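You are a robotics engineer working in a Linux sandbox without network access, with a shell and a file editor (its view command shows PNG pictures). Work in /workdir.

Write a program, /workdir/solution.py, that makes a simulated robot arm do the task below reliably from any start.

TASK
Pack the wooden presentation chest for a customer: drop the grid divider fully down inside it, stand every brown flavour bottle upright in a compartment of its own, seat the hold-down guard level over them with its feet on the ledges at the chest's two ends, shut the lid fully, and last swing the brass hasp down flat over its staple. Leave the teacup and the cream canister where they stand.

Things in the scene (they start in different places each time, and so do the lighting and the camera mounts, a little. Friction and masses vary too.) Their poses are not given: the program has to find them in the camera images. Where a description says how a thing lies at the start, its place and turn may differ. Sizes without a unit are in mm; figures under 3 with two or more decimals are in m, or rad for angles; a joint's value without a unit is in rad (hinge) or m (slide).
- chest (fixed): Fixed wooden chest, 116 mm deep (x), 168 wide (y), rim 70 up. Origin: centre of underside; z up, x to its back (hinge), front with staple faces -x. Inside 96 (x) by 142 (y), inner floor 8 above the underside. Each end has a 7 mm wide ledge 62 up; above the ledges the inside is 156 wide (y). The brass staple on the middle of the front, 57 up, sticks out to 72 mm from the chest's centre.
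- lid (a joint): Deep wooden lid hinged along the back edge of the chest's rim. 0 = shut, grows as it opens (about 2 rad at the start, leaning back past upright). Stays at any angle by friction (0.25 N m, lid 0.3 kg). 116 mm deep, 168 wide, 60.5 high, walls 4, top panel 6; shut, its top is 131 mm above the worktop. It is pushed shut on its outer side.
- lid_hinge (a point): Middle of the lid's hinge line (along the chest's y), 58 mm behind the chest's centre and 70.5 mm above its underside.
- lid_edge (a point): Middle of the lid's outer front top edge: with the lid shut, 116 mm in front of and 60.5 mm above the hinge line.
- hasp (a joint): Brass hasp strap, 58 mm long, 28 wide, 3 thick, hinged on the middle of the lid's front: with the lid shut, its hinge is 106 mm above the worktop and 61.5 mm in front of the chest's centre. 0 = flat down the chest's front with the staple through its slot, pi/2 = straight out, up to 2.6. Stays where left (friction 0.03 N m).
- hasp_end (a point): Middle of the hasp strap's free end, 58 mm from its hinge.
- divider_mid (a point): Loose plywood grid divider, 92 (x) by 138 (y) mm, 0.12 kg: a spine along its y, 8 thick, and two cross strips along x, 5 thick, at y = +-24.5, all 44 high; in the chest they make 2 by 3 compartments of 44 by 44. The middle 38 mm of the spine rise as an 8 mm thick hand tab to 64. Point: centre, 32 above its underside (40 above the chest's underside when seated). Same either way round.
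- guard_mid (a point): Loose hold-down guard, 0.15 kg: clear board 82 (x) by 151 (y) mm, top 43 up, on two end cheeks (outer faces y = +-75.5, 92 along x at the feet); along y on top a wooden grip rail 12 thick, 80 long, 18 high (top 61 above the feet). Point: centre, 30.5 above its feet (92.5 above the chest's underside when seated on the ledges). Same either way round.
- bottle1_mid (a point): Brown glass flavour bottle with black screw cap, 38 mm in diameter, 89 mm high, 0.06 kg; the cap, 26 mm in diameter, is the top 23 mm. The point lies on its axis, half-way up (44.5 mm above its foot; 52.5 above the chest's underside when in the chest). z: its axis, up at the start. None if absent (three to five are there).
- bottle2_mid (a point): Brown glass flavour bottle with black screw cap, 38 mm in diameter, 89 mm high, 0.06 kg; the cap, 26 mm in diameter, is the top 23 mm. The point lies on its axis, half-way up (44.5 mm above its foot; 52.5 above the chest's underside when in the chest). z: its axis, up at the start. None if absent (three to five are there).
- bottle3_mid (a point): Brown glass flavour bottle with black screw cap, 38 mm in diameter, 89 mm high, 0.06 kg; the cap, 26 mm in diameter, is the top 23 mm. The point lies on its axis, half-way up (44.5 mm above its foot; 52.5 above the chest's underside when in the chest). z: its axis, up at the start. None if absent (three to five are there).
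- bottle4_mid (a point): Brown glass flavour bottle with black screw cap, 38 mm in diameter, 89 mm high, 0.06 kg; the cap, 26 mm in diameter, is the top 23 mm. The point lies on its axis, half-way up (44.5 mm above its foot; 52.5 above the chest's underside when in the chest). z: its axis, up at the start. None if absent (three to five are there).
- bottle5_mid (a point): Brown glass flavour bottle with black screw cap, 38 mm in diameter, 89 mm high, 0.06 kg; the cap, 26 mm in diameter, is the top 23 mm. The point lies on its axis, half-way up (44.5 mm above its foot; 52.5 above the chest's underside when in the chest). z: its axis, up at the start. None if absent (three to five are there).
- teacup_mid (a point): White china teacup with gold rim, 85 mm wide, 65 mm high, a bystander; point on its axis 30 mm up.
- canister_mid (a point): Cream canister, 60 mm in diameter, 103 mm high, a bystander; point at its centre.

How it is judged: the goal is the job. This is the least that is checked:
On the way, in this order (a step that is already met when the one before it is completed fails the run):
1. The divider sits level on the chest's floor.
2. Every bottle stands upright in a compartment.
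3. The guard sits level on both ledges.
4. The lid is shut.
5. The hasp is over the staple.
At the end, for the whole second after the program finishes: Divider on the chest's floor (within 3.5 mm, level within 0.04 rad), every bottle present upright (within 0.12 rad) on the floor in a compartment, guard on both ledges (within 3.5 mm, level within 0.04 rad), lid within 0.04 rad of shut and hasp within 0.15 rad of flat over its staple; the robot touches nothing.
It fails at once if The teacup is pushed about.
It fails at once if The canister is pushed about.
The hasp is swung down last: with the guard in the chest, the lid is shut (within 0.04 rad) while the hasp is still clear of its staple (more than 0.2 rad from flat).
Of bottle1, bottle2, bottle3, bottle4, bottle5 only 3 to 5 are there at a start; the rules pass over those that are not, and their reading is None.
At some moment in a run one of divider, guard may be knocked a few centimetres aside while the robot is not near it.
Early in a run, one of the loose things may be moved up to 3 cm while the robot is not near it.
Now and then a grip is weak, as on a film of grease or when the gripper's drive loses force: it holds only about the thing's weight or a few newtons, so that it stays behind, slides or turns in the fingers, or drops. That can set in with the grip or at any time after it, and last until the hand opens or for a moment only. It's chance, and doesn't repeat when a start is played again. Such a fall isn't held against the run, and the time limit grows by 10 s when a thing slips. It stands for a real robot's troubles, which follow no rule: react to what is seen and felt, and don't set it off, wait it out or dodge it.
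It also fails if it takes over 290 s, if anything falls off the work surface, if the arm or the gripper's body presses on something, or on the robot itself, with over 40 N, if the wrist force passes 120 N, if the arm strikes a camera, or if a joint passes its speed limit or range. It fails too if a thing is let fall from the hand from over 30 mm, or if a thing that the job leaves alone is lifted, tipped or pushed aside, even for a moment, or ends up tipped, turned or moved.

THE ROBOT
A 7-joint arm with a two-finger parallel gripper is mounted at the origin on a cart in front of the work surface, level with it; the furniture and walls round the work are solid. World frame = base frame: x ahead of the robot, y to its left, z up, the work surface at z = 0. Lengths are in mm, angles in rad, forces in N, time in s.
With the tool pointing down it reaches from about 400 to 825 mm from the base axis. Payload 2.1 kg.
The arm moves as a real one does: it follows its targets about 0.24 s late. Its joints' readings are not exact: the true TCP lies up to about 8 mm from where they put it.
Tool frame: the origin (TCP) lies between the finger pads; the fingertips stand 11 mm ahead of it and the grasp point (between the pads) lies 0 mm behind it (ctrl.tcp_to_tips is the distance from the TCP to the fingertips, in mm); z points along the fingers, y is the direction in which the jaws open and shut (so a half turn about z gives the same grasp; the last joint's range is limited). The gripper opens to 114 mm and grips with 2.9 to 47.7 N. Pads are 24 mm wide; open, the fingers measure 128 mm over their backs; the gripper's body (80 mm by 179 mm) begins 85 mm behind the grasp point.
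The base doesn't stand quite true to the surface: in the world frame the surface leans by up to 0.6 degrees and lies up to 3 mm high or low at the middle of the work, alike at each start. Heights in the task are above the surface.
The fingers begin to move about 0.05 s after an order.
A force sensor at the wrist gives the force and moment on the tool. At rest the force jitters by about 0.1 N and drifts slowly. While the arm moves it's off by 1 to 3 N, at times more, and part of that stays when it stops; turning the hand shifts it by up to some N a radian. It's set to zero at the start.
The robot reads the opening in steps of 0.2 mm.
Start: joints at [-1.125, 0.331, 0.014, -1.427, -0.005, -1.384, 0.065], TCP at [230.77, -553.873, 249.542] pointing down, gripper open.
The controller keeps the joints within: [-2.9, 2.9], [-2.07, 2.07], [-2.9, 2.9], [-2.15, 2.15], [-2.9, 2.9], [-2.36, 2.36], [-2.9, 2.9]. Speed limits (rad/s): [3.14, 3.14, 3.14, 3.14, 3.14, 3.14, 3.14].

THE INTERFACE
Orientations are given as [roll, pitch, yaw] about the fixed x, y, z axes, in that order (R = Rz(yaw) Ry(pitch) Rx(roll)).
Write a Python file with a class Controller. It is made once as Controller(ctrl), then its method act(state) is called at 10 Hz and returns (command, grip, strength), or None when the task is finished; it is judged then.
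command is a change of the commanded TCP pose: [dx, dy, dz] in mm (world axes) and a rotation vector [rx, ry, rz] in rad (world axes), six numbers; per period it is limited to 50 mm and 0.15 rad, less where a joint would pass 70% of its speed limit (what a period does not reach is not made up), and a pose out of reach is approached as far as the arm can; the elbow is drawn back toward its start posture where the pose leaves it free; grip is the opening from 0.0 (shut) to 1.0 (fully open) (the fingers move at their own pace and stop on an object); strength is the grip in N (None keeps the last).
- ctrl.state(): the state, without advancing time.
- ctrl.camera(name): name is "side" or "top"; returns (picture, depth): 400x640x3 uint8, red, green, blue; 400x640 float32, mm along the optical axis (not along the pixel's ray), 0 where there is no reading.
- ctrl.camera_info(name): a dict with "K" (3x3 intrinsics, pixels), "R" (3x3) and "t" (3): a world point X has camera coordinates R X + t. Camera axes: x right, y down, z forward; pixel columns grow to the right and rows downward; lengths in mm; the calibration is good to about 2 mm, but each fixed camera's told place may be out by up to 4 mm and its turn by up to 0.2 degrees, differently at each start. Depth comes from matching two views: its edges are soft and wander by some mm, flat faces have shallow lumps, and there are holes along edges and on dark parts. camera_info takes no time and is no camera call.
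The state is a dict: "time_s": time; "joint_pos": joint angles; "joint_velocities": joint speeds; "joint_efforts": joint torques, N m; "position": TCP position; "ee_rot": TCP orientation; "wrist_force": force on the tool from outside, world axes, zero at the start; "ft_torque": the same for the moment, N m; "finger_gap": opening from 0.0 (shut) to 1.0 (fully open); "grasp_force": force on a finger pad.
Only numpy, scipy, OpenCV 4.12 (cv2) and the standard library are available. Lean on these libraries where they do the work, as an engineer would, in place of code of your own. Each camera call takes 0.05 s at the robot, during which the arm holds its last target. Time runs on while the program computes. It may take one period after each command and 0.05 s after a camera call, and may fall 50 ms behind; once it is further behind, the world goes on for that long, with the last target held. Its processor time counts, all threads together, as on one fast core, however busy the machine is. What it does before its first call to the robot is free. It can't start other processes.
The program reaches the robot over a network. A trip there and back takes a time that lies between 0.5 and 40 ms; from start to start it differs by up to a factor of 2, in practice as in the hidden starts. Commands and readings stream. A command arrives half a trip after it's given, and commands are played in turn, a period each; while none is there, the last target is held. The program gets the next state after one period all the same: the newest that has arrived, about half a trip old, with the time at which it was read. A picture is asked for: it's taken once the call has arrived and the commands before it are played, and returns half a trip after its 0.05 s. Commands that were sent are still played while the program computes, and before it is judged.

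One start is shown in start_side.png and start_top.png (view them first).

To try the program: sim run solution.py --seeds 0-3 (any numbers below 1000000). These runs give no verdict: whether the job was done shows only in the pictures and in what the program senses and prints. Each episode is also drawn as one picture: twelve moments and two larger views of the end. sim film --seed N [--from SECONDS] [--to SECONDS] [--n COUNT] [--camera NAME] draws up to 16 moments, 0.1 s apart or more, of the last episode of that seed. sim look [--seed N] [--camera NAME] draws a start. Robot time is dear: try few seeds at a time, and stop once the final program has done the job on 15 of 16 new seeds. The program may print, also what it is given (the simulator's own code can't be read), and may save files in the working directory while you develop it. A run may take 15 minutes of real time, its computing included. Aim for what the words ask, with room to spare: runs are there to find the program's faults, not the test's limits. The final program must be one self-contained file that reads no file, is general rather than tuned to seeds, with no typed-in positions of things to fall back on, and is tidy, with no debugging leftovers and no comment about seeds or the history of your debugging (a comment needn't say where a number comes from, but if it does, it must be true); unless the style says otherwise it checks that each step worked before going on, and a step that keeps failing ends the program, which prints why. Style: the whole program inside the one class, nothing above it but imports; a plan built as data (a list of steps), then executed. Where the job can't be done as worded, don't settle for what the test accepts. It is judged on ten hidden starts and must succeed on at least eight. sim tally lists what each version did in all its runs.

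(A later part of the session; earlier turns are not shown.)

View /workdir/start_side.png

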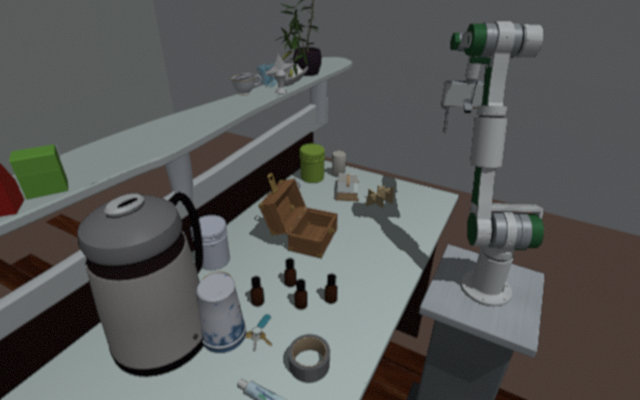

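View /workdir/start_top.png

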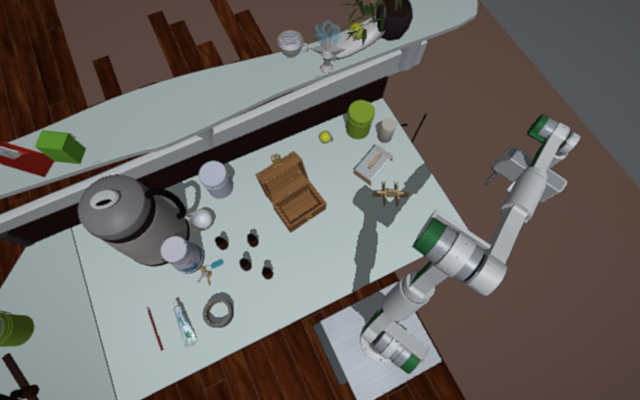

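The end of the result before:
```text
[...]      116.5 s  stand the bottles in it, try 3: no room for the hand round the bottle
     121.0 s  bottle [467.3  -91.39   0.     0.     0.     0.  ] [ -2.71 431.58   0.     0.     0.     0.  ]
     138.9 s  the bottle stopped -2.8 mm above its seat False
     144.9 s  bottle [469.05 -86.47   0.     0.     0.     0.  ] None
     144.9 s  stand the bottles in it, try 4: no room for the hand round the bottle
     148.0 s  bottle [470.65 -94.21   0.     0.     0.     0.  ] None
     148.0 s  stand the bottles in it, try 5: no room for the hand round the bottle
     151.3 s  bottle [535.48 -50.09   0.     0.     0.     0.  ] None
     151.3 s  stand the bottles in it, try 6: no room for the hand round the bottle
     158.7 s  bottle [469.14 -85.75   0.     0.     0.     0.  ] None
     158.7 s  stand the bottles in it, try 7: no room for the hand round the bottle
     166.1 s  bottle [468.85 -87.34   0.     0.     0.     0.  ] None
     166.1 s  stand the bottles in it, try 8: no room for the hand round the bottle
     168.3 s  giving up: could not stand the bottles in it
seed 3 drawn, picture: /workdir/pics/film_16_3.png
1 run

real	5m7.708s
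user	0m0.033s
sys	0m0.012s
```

```bash
cd /workdir; ls -la data/lo*; cat > dev/lg.py <<'E'
import sys,pickle,numpy as np
np.set_printoptions(suppress=True,linewidth=220,precision=1,floatmode='fixed')
L=pickle.load(open(f'/workdir/data/log_{sys.argv[1]}.pk','rb'))
a,b=float(sys.argv[2]),float(sys.argv[3]);k=int(sys.argv[4]) if len(sys.argv)>4 else 1
for l in [l for l in L if a<=l['time_s']<=b][::k]:
    print('%.1f'%l['time_s'],l['target'][:3],'%.2f'%l['target'][3],'e',l['hand'][:3,3]-l['target'][:3],'F',l['wrist_force'],'M',l['ft_torque']*100,'gap %.1f/%.0f f %.1f'%(l['finger_gap']*114,l['opening'],l['grasp_force']))
E
python3 dev/lg.py 3 19.7 38.7; 
```

```bash
cd /workdir; python3 dev/lg.py 3 81 91.5 
```

View /workdir/pics/film_16_3.png

```text
-rw-r--r-- 1 agent agent  1208856 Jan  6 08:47 data/log_3.pk
-rw-r--r-- 1 agent agent 67108864 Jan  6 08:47 data/looks_3.pk
20.5 [ 620.4 -234.7  195.1] -0.03 e [0.1 0.1 4.9] F [-1.4  0.2 -0.0] M [ 0.9  1.2 -0.8] gap 3.4/30 f 0.0
20.6 [ 620.4 -234.7  189.5] -0.10 e [ 0.1  0.1 10.4] F [-0.8  0.4  0.1] M [ 1.5  2.1 -0.5] gap 15.2/30 f 0.0
20.7 [ 620.4 -234.7  182.2] -0.19 e [ 1.2 -0.3 17.0] F [-1.9 -1.0 -0.7] M [1.3 1.9 1.0] gap 27.1/30 f 0.0
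20.8 [ 620.3 -234.7  173.6] -0.29 e [ 2.2 -0.6 23.0] F [-1.1 -0.3 -0.5] M [1.0 1.7 0.3] gap 29.6/30 f 0.0
20.9 [ 620.3 -234.7  163.9] -0.41 e [ 2.3 -0.9 27.6] F [-0.4  0.0  0.5] M [ 1.1  0.9 -0.3] gap 29.9/30 f 0.0
21.0 [ 620.3 -234.7  153.6] -0.54 e [ 2.3 -1.0 31.2] F [-0.8  0.7 -0.9] M [1.0 1.5 0.7] gap 29.9/30 f 0.0
21.1 [ 620.2 -234.7  143.0] -0.66 e [ 2.4 -1.0 33.8] F [-1.5  0.3 -0.3] M [ 1.5  1.0 -0.2] gap 30.1/30 f 0.0
21.2 [ 620.2 -234.7  132.4] -0.79 e [ 2.5 -1.0 35.3] F [ 0.8  0.0 -0.7] M [ 1.0  2.4 -1.1] gap 30.1/30 f 0.0
21.3 [ 620.1 -234.7  122.1] -0.92 e [ 2.5 -0.9 35.7] F [-0.7  0.2 -2.1] M [ 1.3  1.5 -0.7] gap 30.1/30 f 0.0
21.4 [ 620.1 -234.7  112.4] -1.04 e [ 2.6 -0.8 35.0] F [-0.9  1.5  1.0] M [ 0.4  0.9 -0.5] gap 30.1/30 f 0.0
21.5 [ 620.1 -234.7  103.8] -1.14 e [ 2.6 -0.7 33.2] F [-0.4  1.5  1.1] M [ 0.3  1.0 -0.3] gap 30.1/30 f 0.0
21.6 [ 620.1 -234.7   96.5] -1.23 e [ 2.6 -0.7 30.3] F [-1.0  0.2  0.1] M [ 0.3  0.4 -1.0] gap 30.1/30 f 0.0
21.7 [ 620.0 -234.7   90.9] -1.30 e [ 2.6 -0.6 26.3] F [0.3 0.5 1.2] M [-0.3 -0.1 -0.0] gap 30.1/30 f 0.0
21.8 [ 620.0 -234.7   87.3] -1.34 e [ 2.6 -0.5 21.3] F [ 0.6 -0.8  0.1] M [-0.3  0.1  0.0] gap 30.1/30 f 0.0
21.9 [ 620.0 -234.7   86.0] -1.36 e [ 2.6 -0.4 15.2] F [-0.0  0.5 -1.1] M [-0.4  1.5  0.0] gap 30.1/30 f 0.0
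22.0 [ 620.0 -234.7   86.0] -1.36 e [ 2.6 -0.1  9.4] F [-0.1  0.6 -1.2] M [0.0 0.7 0.3] gap 30.1/30 f 0.0
22.1 [ 620.0 -234.7   86.0] -1.36 e [2.7 0.2 5.5] F [ 0.3 -1.3 -1.1] M [-0.5  1.2 -0.4] gap 30.1/30 f 0.0
22.2 [ 620.0 -234.7   86.0] -1.36 e [2.6 0.4 3.5] F [ 0.2 -0.4 -0.4] M [-0.9  0.6  1.0] gap 30.1/30 f 0.0
22.3 [ 620.0 -234.7   82.5] -1.36 e [1.9 1.1 5.0] F [-0.5  0.2 -0.0] M [0.7 1.2 0.5] gap 30.1/30 f 0.0
22.4 [ 620.0 -234.7   79.0] -1.36 e [1.0 1.0 6.4] F [-0.5  0.1  0.0] M [-0.4  1.5 -0.1] gap 30.1/30 f 0.0
22.5 [ 620.0 -234.7   75.5] -1.36 e [0.4 0.6 7.8] F [-0.5 -0.2  0.1] M [-1.6  0.2  0.6] gap 30.1/30 f 0.0
22.6 [ 620.0 -234.7   72.0] -1.36 e [0.0 0.3 8.8] F [ 0.4 -0.7 -0.0] M [-0.7  1.0 -0.1] gap 30.1/30 f 0.0
22.7 [ 620.0 -234.7   68.5] -1.36 e [-0.1  0.1  9.7] F [ 0.2 -0.4  0.2] M [-0.6  1.0  1.3] gap 30.1/30 f 0.0
22.8 [ 620.0 -234.7   65.0] -1.36 e [-0.0 -0.0 10.7] F [-0.1 -0.2 -0.5] M [1.1 0.8 1.0] gap 30.1/30 f 0.0
22.9 [ 620.0 -234.7   61.5] -1.36 e [ 0.1 -0.1 11.8] F [ 0.1  0.1 -0.0] M [-0.8  0.2  0.2] gap 30.1/30 f 0.0
23.0 [ 620.0 -234.7   60.0] -1.36 e [ 0.3 -0.2 10.9] F [ 0.9 -0.7 -0.6] M [-0.7  0.1  0.1] gap 30.1/30 f 0.0
23.1 [ 620.0 -234.7   60.0] -1.36 e [ 0.6 -0.3  8.4] F [-0.3 -0.1 -0.5] M [ 0.2  0.7 -0.3] gap 30.1/30 f 0.0
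23.2 [ 620.0 -234.7   60.0] -1.36 e [ 0.4 -0.1  5.0] F [ 0.4 -0.1 -0.0] M [0.4 1.4 0.2] gap 30.1/30 f 0.0
23.3 [ 620.0 -234.7   60.0] -1.36 e [ 0.2 -0.1  2.7] F [ 1.0 -0.3 -0.4] M [ 0.0 -0.1 -0.4] gap 30.1/30 f 0.0
23.4 [ 620.0 -234.7   60.0] -1.36 e [ 0.2 -0.0  1.3] F [ 0.3 -0.7 -0.6] M [-0.1  1.5  0.4] gap 30.1/30 f 0.0
23.5 [ 620.0 -234.7   60.0] -1.36 e [ 0.0 -0.0  0.4] F [ 0.0 -0.5 -0.7] M [0.8 0.7 0.4] gap 30.1/16 f 0.0
23.6 [ 620.0 -234.7   60.0] -1.36 e [-0.1  0.0 -0.5] F [ 0.3 -0.4 -0.6] M [-1.4  0.9  0.4] gap 27.1/12 f 0.0
23.7 [ 620.0 -234.7   60.0] -1.36 e [-0.3  0.1 -1.4] F [ 0.1 -0.3 -0.5] M [-0.8  1.3  0.7] gap 15.8/8 f 0.0
23.8 [ 620.0 -234.7   60.0] -1.36 e [-0.6  0.1 -2.1] F [-0.1 -0.0 -0.2] M [-3.6  5.0  0.5] gap 10.2/4 f 0.1
23.9 [ 620.0 -234.7   60.0] -1.36 e [-1.6  0.3 -2.1] F [ 0.0  0.1 -1.0] M [ 0.3  2.5 -0.7] gap 8.0/0 f 12.0
24.0 [ 620.0 -234.7   60.0] -1.36 e [-1.1  0.3 -1.9] F [ 0.2 -0.0 -1.4] M [ 0.2 -0.3 -0.1] gap 8.0/0 f 12.0
24.1 [ 620.0 -234.7   60.0] -1.36 e [-0.4  0.2 -1.2] F [ 0.2 -0.0 -1.5] M [-0.5  0.1  0.9] gap 8.0/52 f 12.0
24.2 [ 620.0 -234.7   60.0] -1.36 e [ 0.1 -0.0 -0.4] F [ 0.3 -0.2 -0.5] M [0.8 0.6 0.4] gap 11.0/52 f 0.0
24.3 [ 620.0 -234.7   60.0] -1.36 e [ 0.4 -0.2  0.3] F [-0.2 -0.1 -0.6] M [ 0.5  1.0 -0.4] gap 22.7/52 f 0.0
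24.4 [ 620.0 -234.7   60.0] -1.36 e [ 0.3 -0.1  0.3] F [-0.2  0.2 -0.4] M [-0.1  0.8  0.2] gap 36.0/52 f 0.0
24.5 [ 620.0 -234.7   60.0] -1.36 e [ 0.2 -0.1  0.2] F [-0.2 -0.1 -0.2] M [-0.3  1.0  0.5] gap 48.6/52 f 0.0
24.6 [ 620.0 -234.7   60.0] -1.34 e [ 0.1 -0.0  0.1] F [-0.1  0.1 -0.3] M [ 0.6  1.0 -1.2] gap 51.5/52 f 0.0
24.7 [ 620.0 -234.7   60.0] -1.30 e [ 0.1 -0.0  0.1] F [ 0.1 -0.3 -0.3] M [-0.1  1.0  0.3] gap 52.0/52 f 0.0
24.8 [ 620.0 -234.7   60.0] -1.24 e [0.1 0.0 0.1] F [-0.1 -0.2 -0.6] M [-0.5  1.4 -0.0] gap 52.0/52 f 0.0
24.9 [ 620.0 -234.7   60.0] -1.16 e [0.2 0.1 0.0] F [ 0.1 -0.2 -0.5] M [ 0.5  1.1 -0.4] gap 52.0/52 f 0.0
25.0 [ 619.9 -234.7   60.0] -1.06 e [0.2 0.1 0.0] F [0.1 0.5 0.1] M [0.4 1.0 0.3] gap 52.0/52 f 0.0
25.1 [ 619.9 -234.7   60.0] -0.95 e [ 0.1  0.1 -0.0] F [ 0.5  0.6 -0.6] M [-0.6  1.5 -0.6] gap 52.0/52 f 0.0
25.2 [ 619.9 -234.6   60.0] -0.83 e [ 0.1  0.0 -0.0] F [-0.2  0.0 -0.1] M [-1.5  0.7 -0.3] gap 52.0/52 f 0.0
25.3 [ 619.8 -234.6   60.0] -0.70 e [ 0.1  0.0 -0.1] F [-0.3 -1.2  0.5] M [ 0.1  1.2 -0.1] gap 52.0/52 f 0.0
25.4 [ 619.8 -234.6   60.0] -0.57 e [ 0.1 -0.0 -0.1] F [-0.1  1.1 -0.5] M [-0.3  0.9 -0.3] gap 52.0/52 f 0.0
25.5 [ 619.8 -234.6   60.0] -0.44 e [ 0.1 -0.0 -0.1] F [-0.8 -0.8 -0.2] M [ 0.2  1.6 -0.3] gap 52.0/52 f 0.0
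25.6 [ 619.7 -234.6   60.0] -0.31 e [ 0.1 -0.1 -0.1] F [-0.3 -0.0 -0.2] M [0.1 1.5 0.9] gap 52.0/52 f 0.0
25.7 [ 619.7 -234.5   60.0] -0.19 e [ 0.1 -0.1 -0.1] F [-0.9 -0.6 -0.7] M [-0.3 -0.2 -0.1] gap 52.0/52 f 0.0
25.8 [ 619.7 -234.5   60.0] -0.08 e [ 0.1 -0.1 -0.1] F [0.4 0.7 0.4] M [ 1.8  0.2 -0.2] gap 52.0/52 f 0.0
25.9 [ 619.6 -234.5   60.0] 0.02 e [ 0.2 -0.1 -0.0] F [-0.2 -0.7  0.4] M [ 0.7  1.4 -0.1] gap 52.0/52 f 0.0
26.0 [ 619.6 -234.5   60.0] 0.10 e [ 0.3 -0.2  0.0] F [-0.7  1.1 -1.8] M [ 2.6  2.5 -0.5] gap 52.0/52 f 0.0
26.1 [ 619.6 -234.5   60.0] 0.16 e [ 0.4 -0.2  0.0] F [-1.4  1.8 -0.9] M [1.6 1.7 0.3] gap 52.0/52 f 0.0
26.2 [ 619.6 -234.5   60.0] 0.20 e [ 0.5 -0.2  0.1] F [ 0.1 -0.0 -1.2] M [1.3 1.1 0.4] gap 52.0/52 f 0.0
26.3 [ 619.6 -234.5   60.0] 0.21 e [ 0.5 -0.3  0.1] F [ 0.3 -0.3 -0.8] M [1.2 1.7 0.7] gap 52.0/52 f 0.0
26.4 [ 619.6 -234.5   60.0] 0.21 e [ 0.4 -0.3  0.1] F [ 0.2 -0.5 -0.8] M [ 1.2  2.7 -0.1] gap 52.0/52 f 0.0
26.5 [ 619.6 -234.5   60.0] 0.21 e [ 0.4 -0.3  0.1] F [-1.5 -0.0 -0.8] M [0.5 1.4 1.4] gap 52.0/52 f 0.0
26.6 [ 619.6 -234.5   60.0] 0.21 e [ 0.4 -0.3  0.1] F [-0.8 -0.5 -0.4] M [0.2 0.6 0.4] gap 52.0/52 f 0.0
26.7 [ 619.6 -234.5   59.0] 0.21 e [ 0.1 -0.3  1.0] F [-0.8 -0.1 -0.2] M [ 0.4  0.8 -0.1] gap 52.0/52 f 0.0
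26.8 [ 619.6 -234.5   58.0] 0.21 e [-0.7 -0.2  1.9] F [-0.6 -0.4 -0.5] M [ 0.5  1.2 -0.3] gap 52.0/52 f 0.0
26.9 [ 619.6 -234.5   57.0] 0.21 e [-1.4  0.0  2.8] F [-0.8 -0.3 -0.5] M [0.0 0.8 0.4] gap 52.0/52 f 0.0
27.0 [ 619.6 -234.5   56.0] 0.21 e [-1.1  0.1  4.3] F [-0.9 -0.3 -0.4] M [1.6 2.8 0.1] gap 52.0/52 f 0.0
27.1 [ 619.6 -234.5   55.0] 0.21 e [-0.4  0.0  4.6] F [-0.7 -0.4 -0.7] M [2.0 2.8 0.4] gap 52.0/52 f 0.0
27.2 [ 619.6 -234.5   54.0] 0.21 e [-0.2  0.1  4.2] F [-1.1 -0.3 -0.9] M [ 0.6  1.5 -0.3] gap 52.0/52 f 0.0
27.3 [ 619.6 -234.5   53.0] 0.21 e [-0.1  0.1  3.8] F [-1.5 -0.1 -0.7] M [-0.6  2.5  0.7] gap 52.0/52 f 0.0
27.4 [ 619.6 -234.5   52.0] 0.21 e [-0.0  0.1  3.5] F [-1.1  0.0 -0.8] M [0.8 0.9 0.0] gap 52.0/52 f 0.0
27.5 [ 619.6 -234.5   51.0] 0.21 e [-0.0  0.1  3.4] F [-1.5  0.3  1.6] M [ 2.7  1.8 -0.2] gap 52.0/52 f 1.5
27.6 [ 619.6 -234.5   55.9] 0.21 e [-0.0  0.1 -1.5] F [-1.1  0.2  2.9] M [3.6 1.2 0.5] gap 52.0/52 f 1.8
27.7 [ 619.6 -234.5   55.9] 0.21 e [-0.0  0.1 -1.5] F [-1.5  0.1  4.8] M [ 4.7  2.6 -0.7] gap 52.0/52 f 2.8
27.8 [ 619.6 -234.5   55.9] 0.21 e [-0.0  0.1 -1.5] F [-1.5 -0.2  2.4] M [1.2 0.4 0.0] gap 52.0/52 f 1.6
27.9 [ 619.6 -234.5   55.9] 0.21 e [-0.0  0.1 -1.4] F [-1.3 -0.2  0.8] M [1.4 1.4 0.9] gap 52.0/52 f 0.8
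28.0 [ 619.6 -234.5   55.9] 0.21 e [-0.0  0.1 -1.3] F [-1.3 -0.4 -0.2] M [ 2.1  1.1 -0.2] gap 52.0/52 f 0.3
28.1 [ 619.6 -234.5   55.9] 0.21 e [-0.1  0.1 -1.2] F [-1.3 -0.6 -0.7] M [2.1 2.4 0.1] gap 52.0/52 f 0.0
28.2 [ 619.6 -234.5   55.9] 0.21 e [-0.1 -0.1 -0.9] F [-1.3 -0.6 -0.7] M [0.5 2.1 0.3] gap 52.0/52 f 0.0
28.3 [ 619.6 -234.5   55.9] 0.21 e [-0.1 -0.1 -0.5] F [-1.1 -0.3 -0.7] M [ 1.0  2.0 -0.2] gap 52.0/46 f 0.0
28.4 [ 619.6 -234.5   55.9] 0.21 e [ 0.0 -0.0 -0.3] F [-1.1 -0.3 -0.6] M [0.6 2.6 0.4] gap 49.2/42 f 0.0
28.5 [ 619.6 -234.5   55.9] 0.21 e [ 0.0 -0.0 -0.1] F [-1.0 -0.0 -0.6] M [ 0.4  2.1 -0.3] gap 44.2/38 f 0.0
28.6 [ 619.6 -234.5   55.9] 0.21 e [ 0.1  0.0 -0.0] F [-0.9 -0.3 -0.8] M [ 1.0  2.7 -0.6] gap 40.1/34 f 0.0
28.7 [ 619.6 -234.5   55.9] 0.21 e [ 0.3 -0.5 -0.0] F [-1.1  0.2 -0.5] M [ 1.8  0.6 -0.3] gap 37.7/30 f 35.0
28.8 [ 619.6 -234.5   55.9] 0.21 e [ 0.3 -0.4 -0.0] F [-1.1 -0.4 -0.8] M [-5.1 -0.4 -0.6] gap 37.7/26 f 35.0
28.9 [ 619.6 -234.5   55.9] 0.21 e [ 0.3 -0.4 -0.0] F [-0.8 -0.2 -1.1] M [-7.4 -2.1 -0.3] gap 37.7/22 f 35.0
29.0 [ 619.6 -234.5   55.9] 0.21 e [ 0.2 -0.3 -0.0] F [-0.8 -0.4 -1.0] M [-8.6 -2.4  0.7] gap 37.7/0 f 35.0
29.1 [ 619.6 -234.5   60.2] 0.21 e [ 0.1 -0.2 -4.3] F [-0.7 -0.3 -0.9] M [-9.3 -2.8  0.2] gap 37.7/0 f 35.0
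29.2 [ 619.6 -234.5   64.5] 0.21 e [ 0.0 -0.1 -8.6] F [-1.2 -0.4 -1.5] M [-6.3 -2.1 -0.2] gap 37.7/0 f 35.0
29.3 [ 615.3 -233.2   64.5] 0.21 e [ 3.8 -0.7 -8.2] F [-1.3 -0.0 -1.1] M [ 0.8  2.3 -0.9] gap 37.7/0 f 35.0
29.4 [ 603.7 -229.8   64.5] 0.19 e [15.3 -3.9 -7.0] F [-0.6 -0.3 -1.1] M [ 0.3 -0.9  0.6] gap 37.7/0 f 35.0
29.5 [ 586.9 -224.9   64.5] 0.17 e [31.1 -8.6 -4.4] F [-1.4 -0.4 -1.8] M [ 2.3  2.9 -0.1] gap 37.7/0 f 35.0
29.6 [ 567.1 -219.0   64.5] 0.14 e [ 47.3 -13.7  -1.2] F [-0.6  0.5 -1.7] M [-0.1 -1.6 -0.1] gap 37.7/0 f 35.0
29.7 [ 546.2 -212.8   64.5] 0.10 e [ 57.5 -16.8  -0.4] F [-0.2 -0.5 -1.9] M [ 0.7 -1.8 -0.6] gap 37.7/0 f 35.0
29.8 [ 526.3 -207.0   64.5] 0.07 e [ 62.8 -18.3   0.2] F [-1.1 -0.2 -3.1] M [ 1.7  0.1 -0.5] gap 37.7/0 f 35.0
29.9 [ 509.6 -202.0   64.5] 0.05 e [ 62.1 -18.1   0.6] F [ 2.7 -1.7 -0.9] M [1.0 0.1 0.2] gap 37.7/0 f 35.0
30.0 [ 498.0 -198.6   64.5] 0.03 e [ 54.7 -16.0   1.0] F [-1.4 -0.0 -0.6] M [ 1.4  2.1 -0.2] gap 37.7/0 f 35.0
30.1 [ 493.7 -197.3   64.5] 0.03 e [ 40.4 -11.7   1.2] F [-0.6  0.3 -1.1] M [ 0.6  1.1 -0.1] gap 37.7/0 f 35.0
30.2 [ 493.7 -197.3   69.4] 0.03 e [22.3 -6.4 -3.6] F [-2.2 -0.6 -1.4] M [ 6.5 16.1  0.1] gap 37.7/0 f 35.0
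30.3 [ 493.7 -197.3   82.0] 0.03 e [ 11.3  -3.3 -16.2] F [-2.4 -1.3 -1.9] M [ 2.6  5.4 -0.4] gap 37.7/0 f 35.0
30.4 [ 493.7 -197.3   99.3] 0.03 e [  5.2  -1.4 -32.1] F [-1.4 -1.2 -2.3] M [ 2.1  5.5 -0.6] gap 37.7/0 f 35.0
30.5 [ 493.7 -197.3  118.1] 0.03 e [  2.5  -0.6 -45.4] F [-1.1 -0.1 -3.1] M [1.9 2.1 0.1] gap 37.7/0 f 35.0
30.6 [ 493.7 -197.3  135.3] 0.03 e [  0.2   0.1 -53.6] F [-1.3 -1.5 -1.7] M [ 1.6  2.4 -0.3] gap 37.7/0 f 35.0
30.7 [ 493.7 -197.3  147.9] 0.03 e [ -1.9   0.6 -51.7] F [ 0.3 -0.3 -0.5] M [1.8 2.1 0.1] gap 37.7/0 f 35.0
30.8 [ 493.7 -197.3  152.8] 0.03 e [ -1.6   0.5 -40.2] F [-1.8  0.7 -0.3] M [ 1.2  0.6 -0.0] gap 37.7/0 f 35.0
30.9 [ 493.6 -193.9  152.8] 0.03 e [ -0.5  -3.3 -24.8] F [-0.8 -1.1 -0.9] M [0.1 0.6 0.3] gap 37.7/0 f 35.0
31.0 [ 493.3 -184.5  152.8] 0.03 e [  0.8 -13.0 -13.0] F [-0.7  0.4 -1.6] M [ 0.2  2.4 -1.1] gap 37.7/0 f 35.0
31.1 [ 493.0 -170.2  152.8] 0.03 e [  0.8 -26.4  -6.2] F [-0.1 -0.3 -1.5] M [-0.4  2.2 -0.5] gap 37.7/0 f 35.0
31.2 [ 492.5 -152.2  152.8] 0.03 e [  0.2 -41.9  -2.7] F [-1.3  0.1 -1.4] M [-3.4  4.2 -0.3] gap 37.7/0 f 35.0
31.3 [ 492.0 -131.9  152.8] 0.03 e [  2.1 -54.2   0.3] F [-0.9 -0.6 -1.4] M [-4.5  2.8  0.2] gap 37.7/0 f 35.0
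31.4 [ 491.4 -110.4  152.8] 0.03 e [  2.9 -61.6   0.7] F [-0.7  0.4 -1.2] M [-0.8  3.2 -0.9] gap 37.7/0 f 35.0
31.5 [490.9 -88.8 152.8] 0.03 e [  2.9 -66.0   0.7] F [-0.5  1.8 -2.1] M [-0.4  2.1 -0.7] gap 37.7/0 f 35.0
31.6 [490.3 -68.5 152.8] 0.03 e [  3.2 -67.2   0.8] F [-1.5  0.1 -1.3] M [-0.5  2.0 -0.7] gap 37.7/0 f 35.0
31.7 [489.9 -50.6 152.8] 0.03 e [  3.4 -64.6   0.9] F [-1.1 -0.9 -1.5] M [0.2 2.2 0.1] gap 37.7/0 f 35.0
31.8 [489.5 -36.3 152.8] 0.03 e [  3.3 -58.2   1.0] F [-1.1 -0.0 -1.8] M [1.1 1.7 0.5] gap 37.7/0 f 35.0
31.9 [489.2 -26.8 152.8] 0.03 e [  3.2 -47.1   1.0] F [-0.5  1.0 -4.6] M [ 1.0  2.7 -0.7] gap 37.7/0 f 35.0
32.0 [489.2 -23.4 152.8] 0.03 e [  2.8 -31.9   1.0] F [-1.2  0.5 -2.2] M [3.6 1.5 0.5] gap 37.7/0 f 35.0
32.1 [489.2 -23.4 147.3] 0.03 e [  2.2 -17.8   6.5] F [-0.5 -0.8 -0.8] M [ 5.1  1.0 -0.8] gap 37.7/0 f 35.0
32.2 [489.2 -23.4 137.0] 0.03 e [ 1.4 -8.4 16.4] F [-1.7  0.5 -1.3] M [ 4.8  1.1 -0.3] gap 37.7/0 f 35.0
32.3 [489.2 -23.4 131.5] 0.03 e [ 1.1 -3.5 20.3] F [-0.8 -0.4 -1.0] M [ 1.2  3.6 -0.3] gap 38.1/0 f 8.6
32.4 [489.2 -23.4 131.5] 0.03 e [ 0.9 -0.6 16.0] F [-1.4 -0.6 -1.1] M [3.4 1.6 0.1] gap 37.6/0 f 35.0
32.5 [489.2 -23.4 131.5] 0.03 e [ 0.6 -0.2  9.5] F [-1.3 -1.0 -2.2] M [0.4 1.3 0.6] gap 37.6/0 f 35.0
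32.6 [489.2 -23.4 131.5] 0.03 e [ 0.2 -0.4  4.7] F [-0.7 -1.2 -2.0] M [ 0.9  0.9 -0.7] gap 37.6/0 f 35.0
32.7 [489.2 -23.4 131.5] 0.03 e [ 0.1 -0.4  2.3] F [-0.3  0.2 -1.1] M [ 0.5  1.3 -0.5] gap 37.6/0 f 35.0
32.8 [489.2 -23.4 131.5] 0.03 e [ 0.2 -0.3  1.1] F [-1.1  0.1 -1.0] M [ 0.7 -0.1 -0.1] gap 37.6/0 f 35.0
32.9 [489.2 -23.4 131.5] 0.03 e [ 0.1 -0.2  0.5] F [-0.7 -0.2 -1.4] M [ 1.3 -0.3 -0.1] gap 37.6/0 f 35.0
33.0 [489.2 -23.4 130.3] 0.03 e [-0.1 -0.1  1.3] F [-1.1 -0.1 -1.2] M [1.4 1.6 0.2] gap 37.6/0 f 35.0
33.1 [489.2 -23.4 129.1] 0.03 e [-0.3 -0.1  2.2] F [-0.9  0.2 -1.1] M [ 1.0  0.3 -0.7] gap 37.6/0 f 35.0
33.2 [489.2 -23.4 127.9] 0.03 e [-0.3 -0.1  3.0] F [-1.1  0.2 -1.5] M [1.2 0.8 0.9] gap 37.6/0 f 35.0
33.3 [489.2 -23.4 126.7] 0.03 e [-0.1 -0.0  3.5] F [-0.9 -0.1 -1.3] M [ 1.8  0.9 -0.1] gap 37.6/0 f 35.0
33.4 [489.2 -23.4 125.5] 0.03 e [0.3 0.0 4.0] F [-0.6 -0.4 -1.7] M [ 0.5  1.5 -0.6] gap 37.6/0 f 35.0
33.5 [489.2 -23.4 124.3] 0.03 e [0.5 0.0 4.2] F [-1.5 -0.2 -1.0] M [0.7 1.5 0.0] gap 37.6/0 f 35.0
33.6 [489.2 -23.4 123.1] 0.03 e [0.3 0.0 4.1] F [-0.6  0.0 -1.5] M [ 1.0  2.3 -0.6] gap 37.6/0 f 35.0
33.7 [489.2 -23.4 121.9] 0.03 e [0.2 0.0 4.0] F [-0.9  0.7 -1.8] M [ 1.5  0.8 -0.2] gap 37.6/0 f 35.0
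33.8 [489.2 -23.4 120.7] 0.03 e [0.1 0.0 4.0] F [-1.0  0.3 -1.7] M [ 1.3  1.2 -0.2] gap 37.6/0 f 35.0
33.9 [489.2 -23.4 119.5] 0.03 e [0.1 0.0 4.0] F [-0.9  0.3 -2.1] M [ 0.4  1.9 -0.6] gap 37.6/0 f 35.0
34.0 [489.2 -23.4 118.3] 0.03 e [0.1 0.0 4.0] F [-0.8 -0.1 -1.5] M [0.9 1.6 0.2] gap 37.6/0 f 35.0
34.1 [489.2 -23.4 117.1] 0.03 e [0.1 0.0 4.0] F [-0.5 -0.1 -1.5] M [ 0.2  0.7 -0.1] gap 37.6/0 f 35.0
34.2 [489.2 -23.4 115.9] 0.03 e [0.1 0.0 3.9] F [-0.2  0.1 -1.3] M [ 0.9  0.7 -0.5] gap 37.6/0 f 35.0
34.3 [489.2 -23.4 114.7] 0.03 e [0.0 0.0 3.9] F [-0.4 -0.1 -2.0] M [ 1.6  1.0 -0.5] gap 37.6/0 f 35.0
34.4 [489.2 -23.4 113.5] 0.03 e [0.0 0.0 3.9] F [-1.2 -0.1 -1.8] M [ 2.1  1.3 -0.4] gap 37.6/0 f 35.0
34.5 [489.2 -23.4 112.3] 0.03 e [0.0 0.0 3.9] F [-0.8  0.5 -1.5] M [ 0.8 -0.1  0.1] gap 37.6/0 f 35.0
34.6 [489.2 -23.4 111.5] 0.03 e [0.0 0.0 3.5] F [-0.6  0.0 -1.7] M [0.9 1.3 0.1] gap 37.6/0 f 35.0
34.7 [489.2 -23.4 107.5] 0.03 e [0.1 0.0 6.4] F [-0.7 -0.1 -1.9] M [0.9 1.6 0.2] gap 37.6/0 f 35.0
34.8 [489.2 -23.4 103.5] 0.03 e [0.1 0.0 9.2] F [-0.7  0.3 -1.3] M [0.4 0.8 0.3] gap 37.6/0 f 35.0
34.9 [489.2 -23.4  99.5] 0.03 e [ 0.1  0.0 11.3] F [-0.6  0.2 -0.9] M [-0.3  1.3 -0.3] gap 37.6/0 f 35.0
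35.0 [489.2 -23.4  95.5] 0.03 e [ 0.1  0.0 12.2] F [-0.9  0.5 -2.1] M [ 0.5  1.1 -0.8] gap 37.6/0 f 35.0
35.1 [489.2 -23.4  91.5] 0.03 e [ 0.1  0.0 12.7] F [-0.6 -0.1 -1.3] M [ 1.3  1.9 -0.4] gap 37.6/0 f 35.0
35.2 [489.2 -23.4  87.5] 0.03 e [ 0.1  0.0 12.9] F [-1.0 -0.7 -2.0] M [0.1 0.9 0.0] gap 37.6/0 f 35.0
35.3 [489.2 -23.4  83.5] 0.03 e [ 0.0  0.0 13.0] F [-1.2  0.1 -0.7] M [0.5 1.2 0.2] gap 37.6/0 f 35.0
35.4 [489.2 -23.4  79.5] 0.03 e [ 0.1  0.0 13.0] F [-0.9  0.5 -1.2] M [ 1.5  1.8 -0.8] gap 37.6/0 f 35.0
35.5 [489.2 -23.4  75.5] 0.03 e [ 0.1  0.0 13.0] F [-1.7 -0.1 -1.4] M [1.4 1.8 0.3] gap 37.6/0 f 35.0
35.6 [489.2 -23.4  71.5] 0.03 e [ 0.1  0.0 13.1] F [-1.5 -0.4 -1.7] M [ 1.4  1.2 -0.1] gap 37.6/0 f 35.0
35.7 [489.2 -23.4  67.5] 0.03 e [ 0.1  0.0 13.1] F [-0.2 -0.5 -0.9] M [ 0.4  0.8 -0.8] gap 37.6/0 f 35.0
35.8 [489.2 -23.4  66.5] 0.03 e [ 0.1  0.0 10.1] F [-0.4 -0.2 -1.3] M [ 1.4  0.1 -0.3] gap 37.6/0 f 35.0
35.9 [489.2 -23.4  65.5] 0.03 e [0.0 0.0 7.1] F [-0.9  0.7 -1.5] M [ 0.9  1.2 -0.2] gap 37.6/0 f 35.0
36.0 [489.2 -23.4  64.5] 0.03 e [-0.0  0.0  5.6] F [-0.7  0.5  1.2] M [ 3.5  5.6 -0.3] gap 37.6/0 f 35.0
36.1 [489.2 -23.4  69.9] 0.03 e [-0.1  0.0  0.0] F [-1.7  0.9 12.5] M [20.0 15.5 -1.2] gap 37.6/0 f 35.0
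36.2 [489.2 -23.4  69.9] 0.03 e [-0.1 -0.0 -0.0] F [-3.4  1.2 16.5] M [25.7 46.6 -1.8] gap 37.6/0 f 35.0
36.3 [489.2 -23.4  69.9] 0.03 e [-0.1 -0.0 -0.0] F [-2.9  1.2 14.8] M [24.4 36.1 -0.9] gap 37.6/47 f 35.0
36.4 [489.2 -23.4  69.9] 0.03 e [ 0.3  0.2 -1.2] F [-1.1 -0.0 -2.2] M [3.9 1.1 0.8] gap 40.6/47 f 0.0
36.5 [489.2 -23.4  75.9] 0.03 e [ 0.1 -0.3 -7.1] F [-1.2 -0.1 -1.0] M [ 3.0  2.8 -1.3] gap 45.9/47 f 0.0
36.6 [489.2 -23.4  87.0] 0.03 e [ -0.8  -0.5 -18.1] F [-0.9 -0.0 -0.1] M [1.1 1.4 0.2] gap 46.5/47 f 0.0
36.7 [489.2 -23.4  93.0] 0.03 e [ -2.4  -0.5 -23.7] F [-1.1  0.2 -1.0] M [ 1.5  2.2 -0.1] gap 46.5/47 f 0.0
36.8 [489.2 -23.4  93.0] 0.03 e [ -3.4  -0.7 -18.1] F [-1.5  0.0 -0.5] M [1.4 1.7 0.6] gap 46.5/0 f 0.0
36.9 [489.2 -23.4  93.0] 0.03 e [ -1.3  -0.7 -10.4] F [-1.5 -0.3  0.6] M [ 0.6  1.3 -0.9] gap 43.7/0 f 0.0
37.0 [489.2 -23.4  93.0] 0.03 e [ 0.1 -0.3 -4.9] F [-1.2 -0.7  0.1] M [ 1.0  0.8 -0.1] gap 32.0/0 f 0.0
37.1 [489.2 -23.4  93.0] 0.03 e [ 0.1 -0.1 -2.3] F [ 0.3 -0.3 -0.5] M [0.8 1.4 0.0] gap 18.6/0 f 0.0
37.2 [489.2 -23.4  93.0] 0.03 e [ 0.0  0.0 -1.1] F [-0.5  0.3 -0.6] M [ 0.6  0.5 -0.2] gap 5.2/0 f 0.0
37.3 [489.2 -23.4  93.0] 0.03 e [-0.0  0.0 -0.5] F [-0.5  0.2 -0.1] M [ 0.9  0.2 -0.1] gap 0.6/0 f 0.0
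37.4 [489.2 -23.4  92.0] 0.03 e [0.0 0.0 0.7] F [-0.6  0.1 -0.2] M [1.2 0.6 0.4] gap 0.5/0 f 0.0
37.5 [489.2 -23.4  91.0] 0.03 e [ 0.0 -0.0  1.9] F [-0.5  0.0 -0.2] M [0.8 0.6 0.2] gap 0.5/0 f 0.0
37.6 [489.2 -23.4  90.0] 0.03 e [-0.0 -0.1  2.9] F [-0.7 -0.1 -0.4] M [ 1.0  0.8 -1.0] gap 0.5/0 f 0.0
37.7 [489.2 -23.4  89.0] 0.03 e [ 0.4 -0.1  3.9] F [-0.9 -0.3 -0.3] M [1.2 0.8 0.0] gap 0.5/0 f 0.0
37.8 [489.2 -23.4  88.0] 0.03 e [ 1.0 -0.1  4.9] F [-0.9 -0.0 -0.1] M [ 0.8  1.3 -0.2] gap 0.5/0 f 0.0
37.9 [489.2 -23.4  87.0] 0.03 e [1.6 0.0 5.4] F [-0.9  0.3 -0.5] M [ 0.9  1.7 -0.0] gap 0.5/0 f 0.0
38.0 [489.2 -23.4  86.0] 0.03 e [2.0 0.0 5.4] F [-1.0 -0.1 -0.3] M [ 1.2  2.0 -0.4] gap 0.5/0 f 0.0
38.1 [489.2 -23.4  85.0] 0.03 e [1.6 0.0 4.9] F [-1.0  0.1 -0.7] M [ 1.1  0.7 -0.4] gap 0.5/0 f 0.0
38.2 [489.2 -23.4  84.0] 0.03 e [1.0 0.0 4.2] F [-0.4 -0.5 -0.3] M [-0.7  1.6 -1.3] gap 0.5/0 f 0.0
38.3 [489.2 -23.4  83.0] 0.03 e [0.6 0.0 3.8] F [-1.0  0.1 -0.3] M [ 0.3  1.4 -0.3] gap 0.5/0 f 0.0
38.4 [489.2 -23.4  82.0] 0.03 e [0.3 0.0 3.5] F [-1.1  0.2 -0.2] M [ 0.2  1.9 -0.0] gap 0.5/0 f 0.0
38.5 [489.2 -23.4  81.0] 0.03 e [ 0.2 -0.0  3.4] F [-0.8 -0.7 -0.1] M [ 0.5  1.4 -0.3] gap 0.5/0 f 0.0
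38.6 [489.2 -23.4  80.0] 0.03 e [ 0.1 -0.0  3.4] F [-0.8 -0.6 -0.3] M [1.8 1.3 0.1] gap 0.5/0 f 0.0
```

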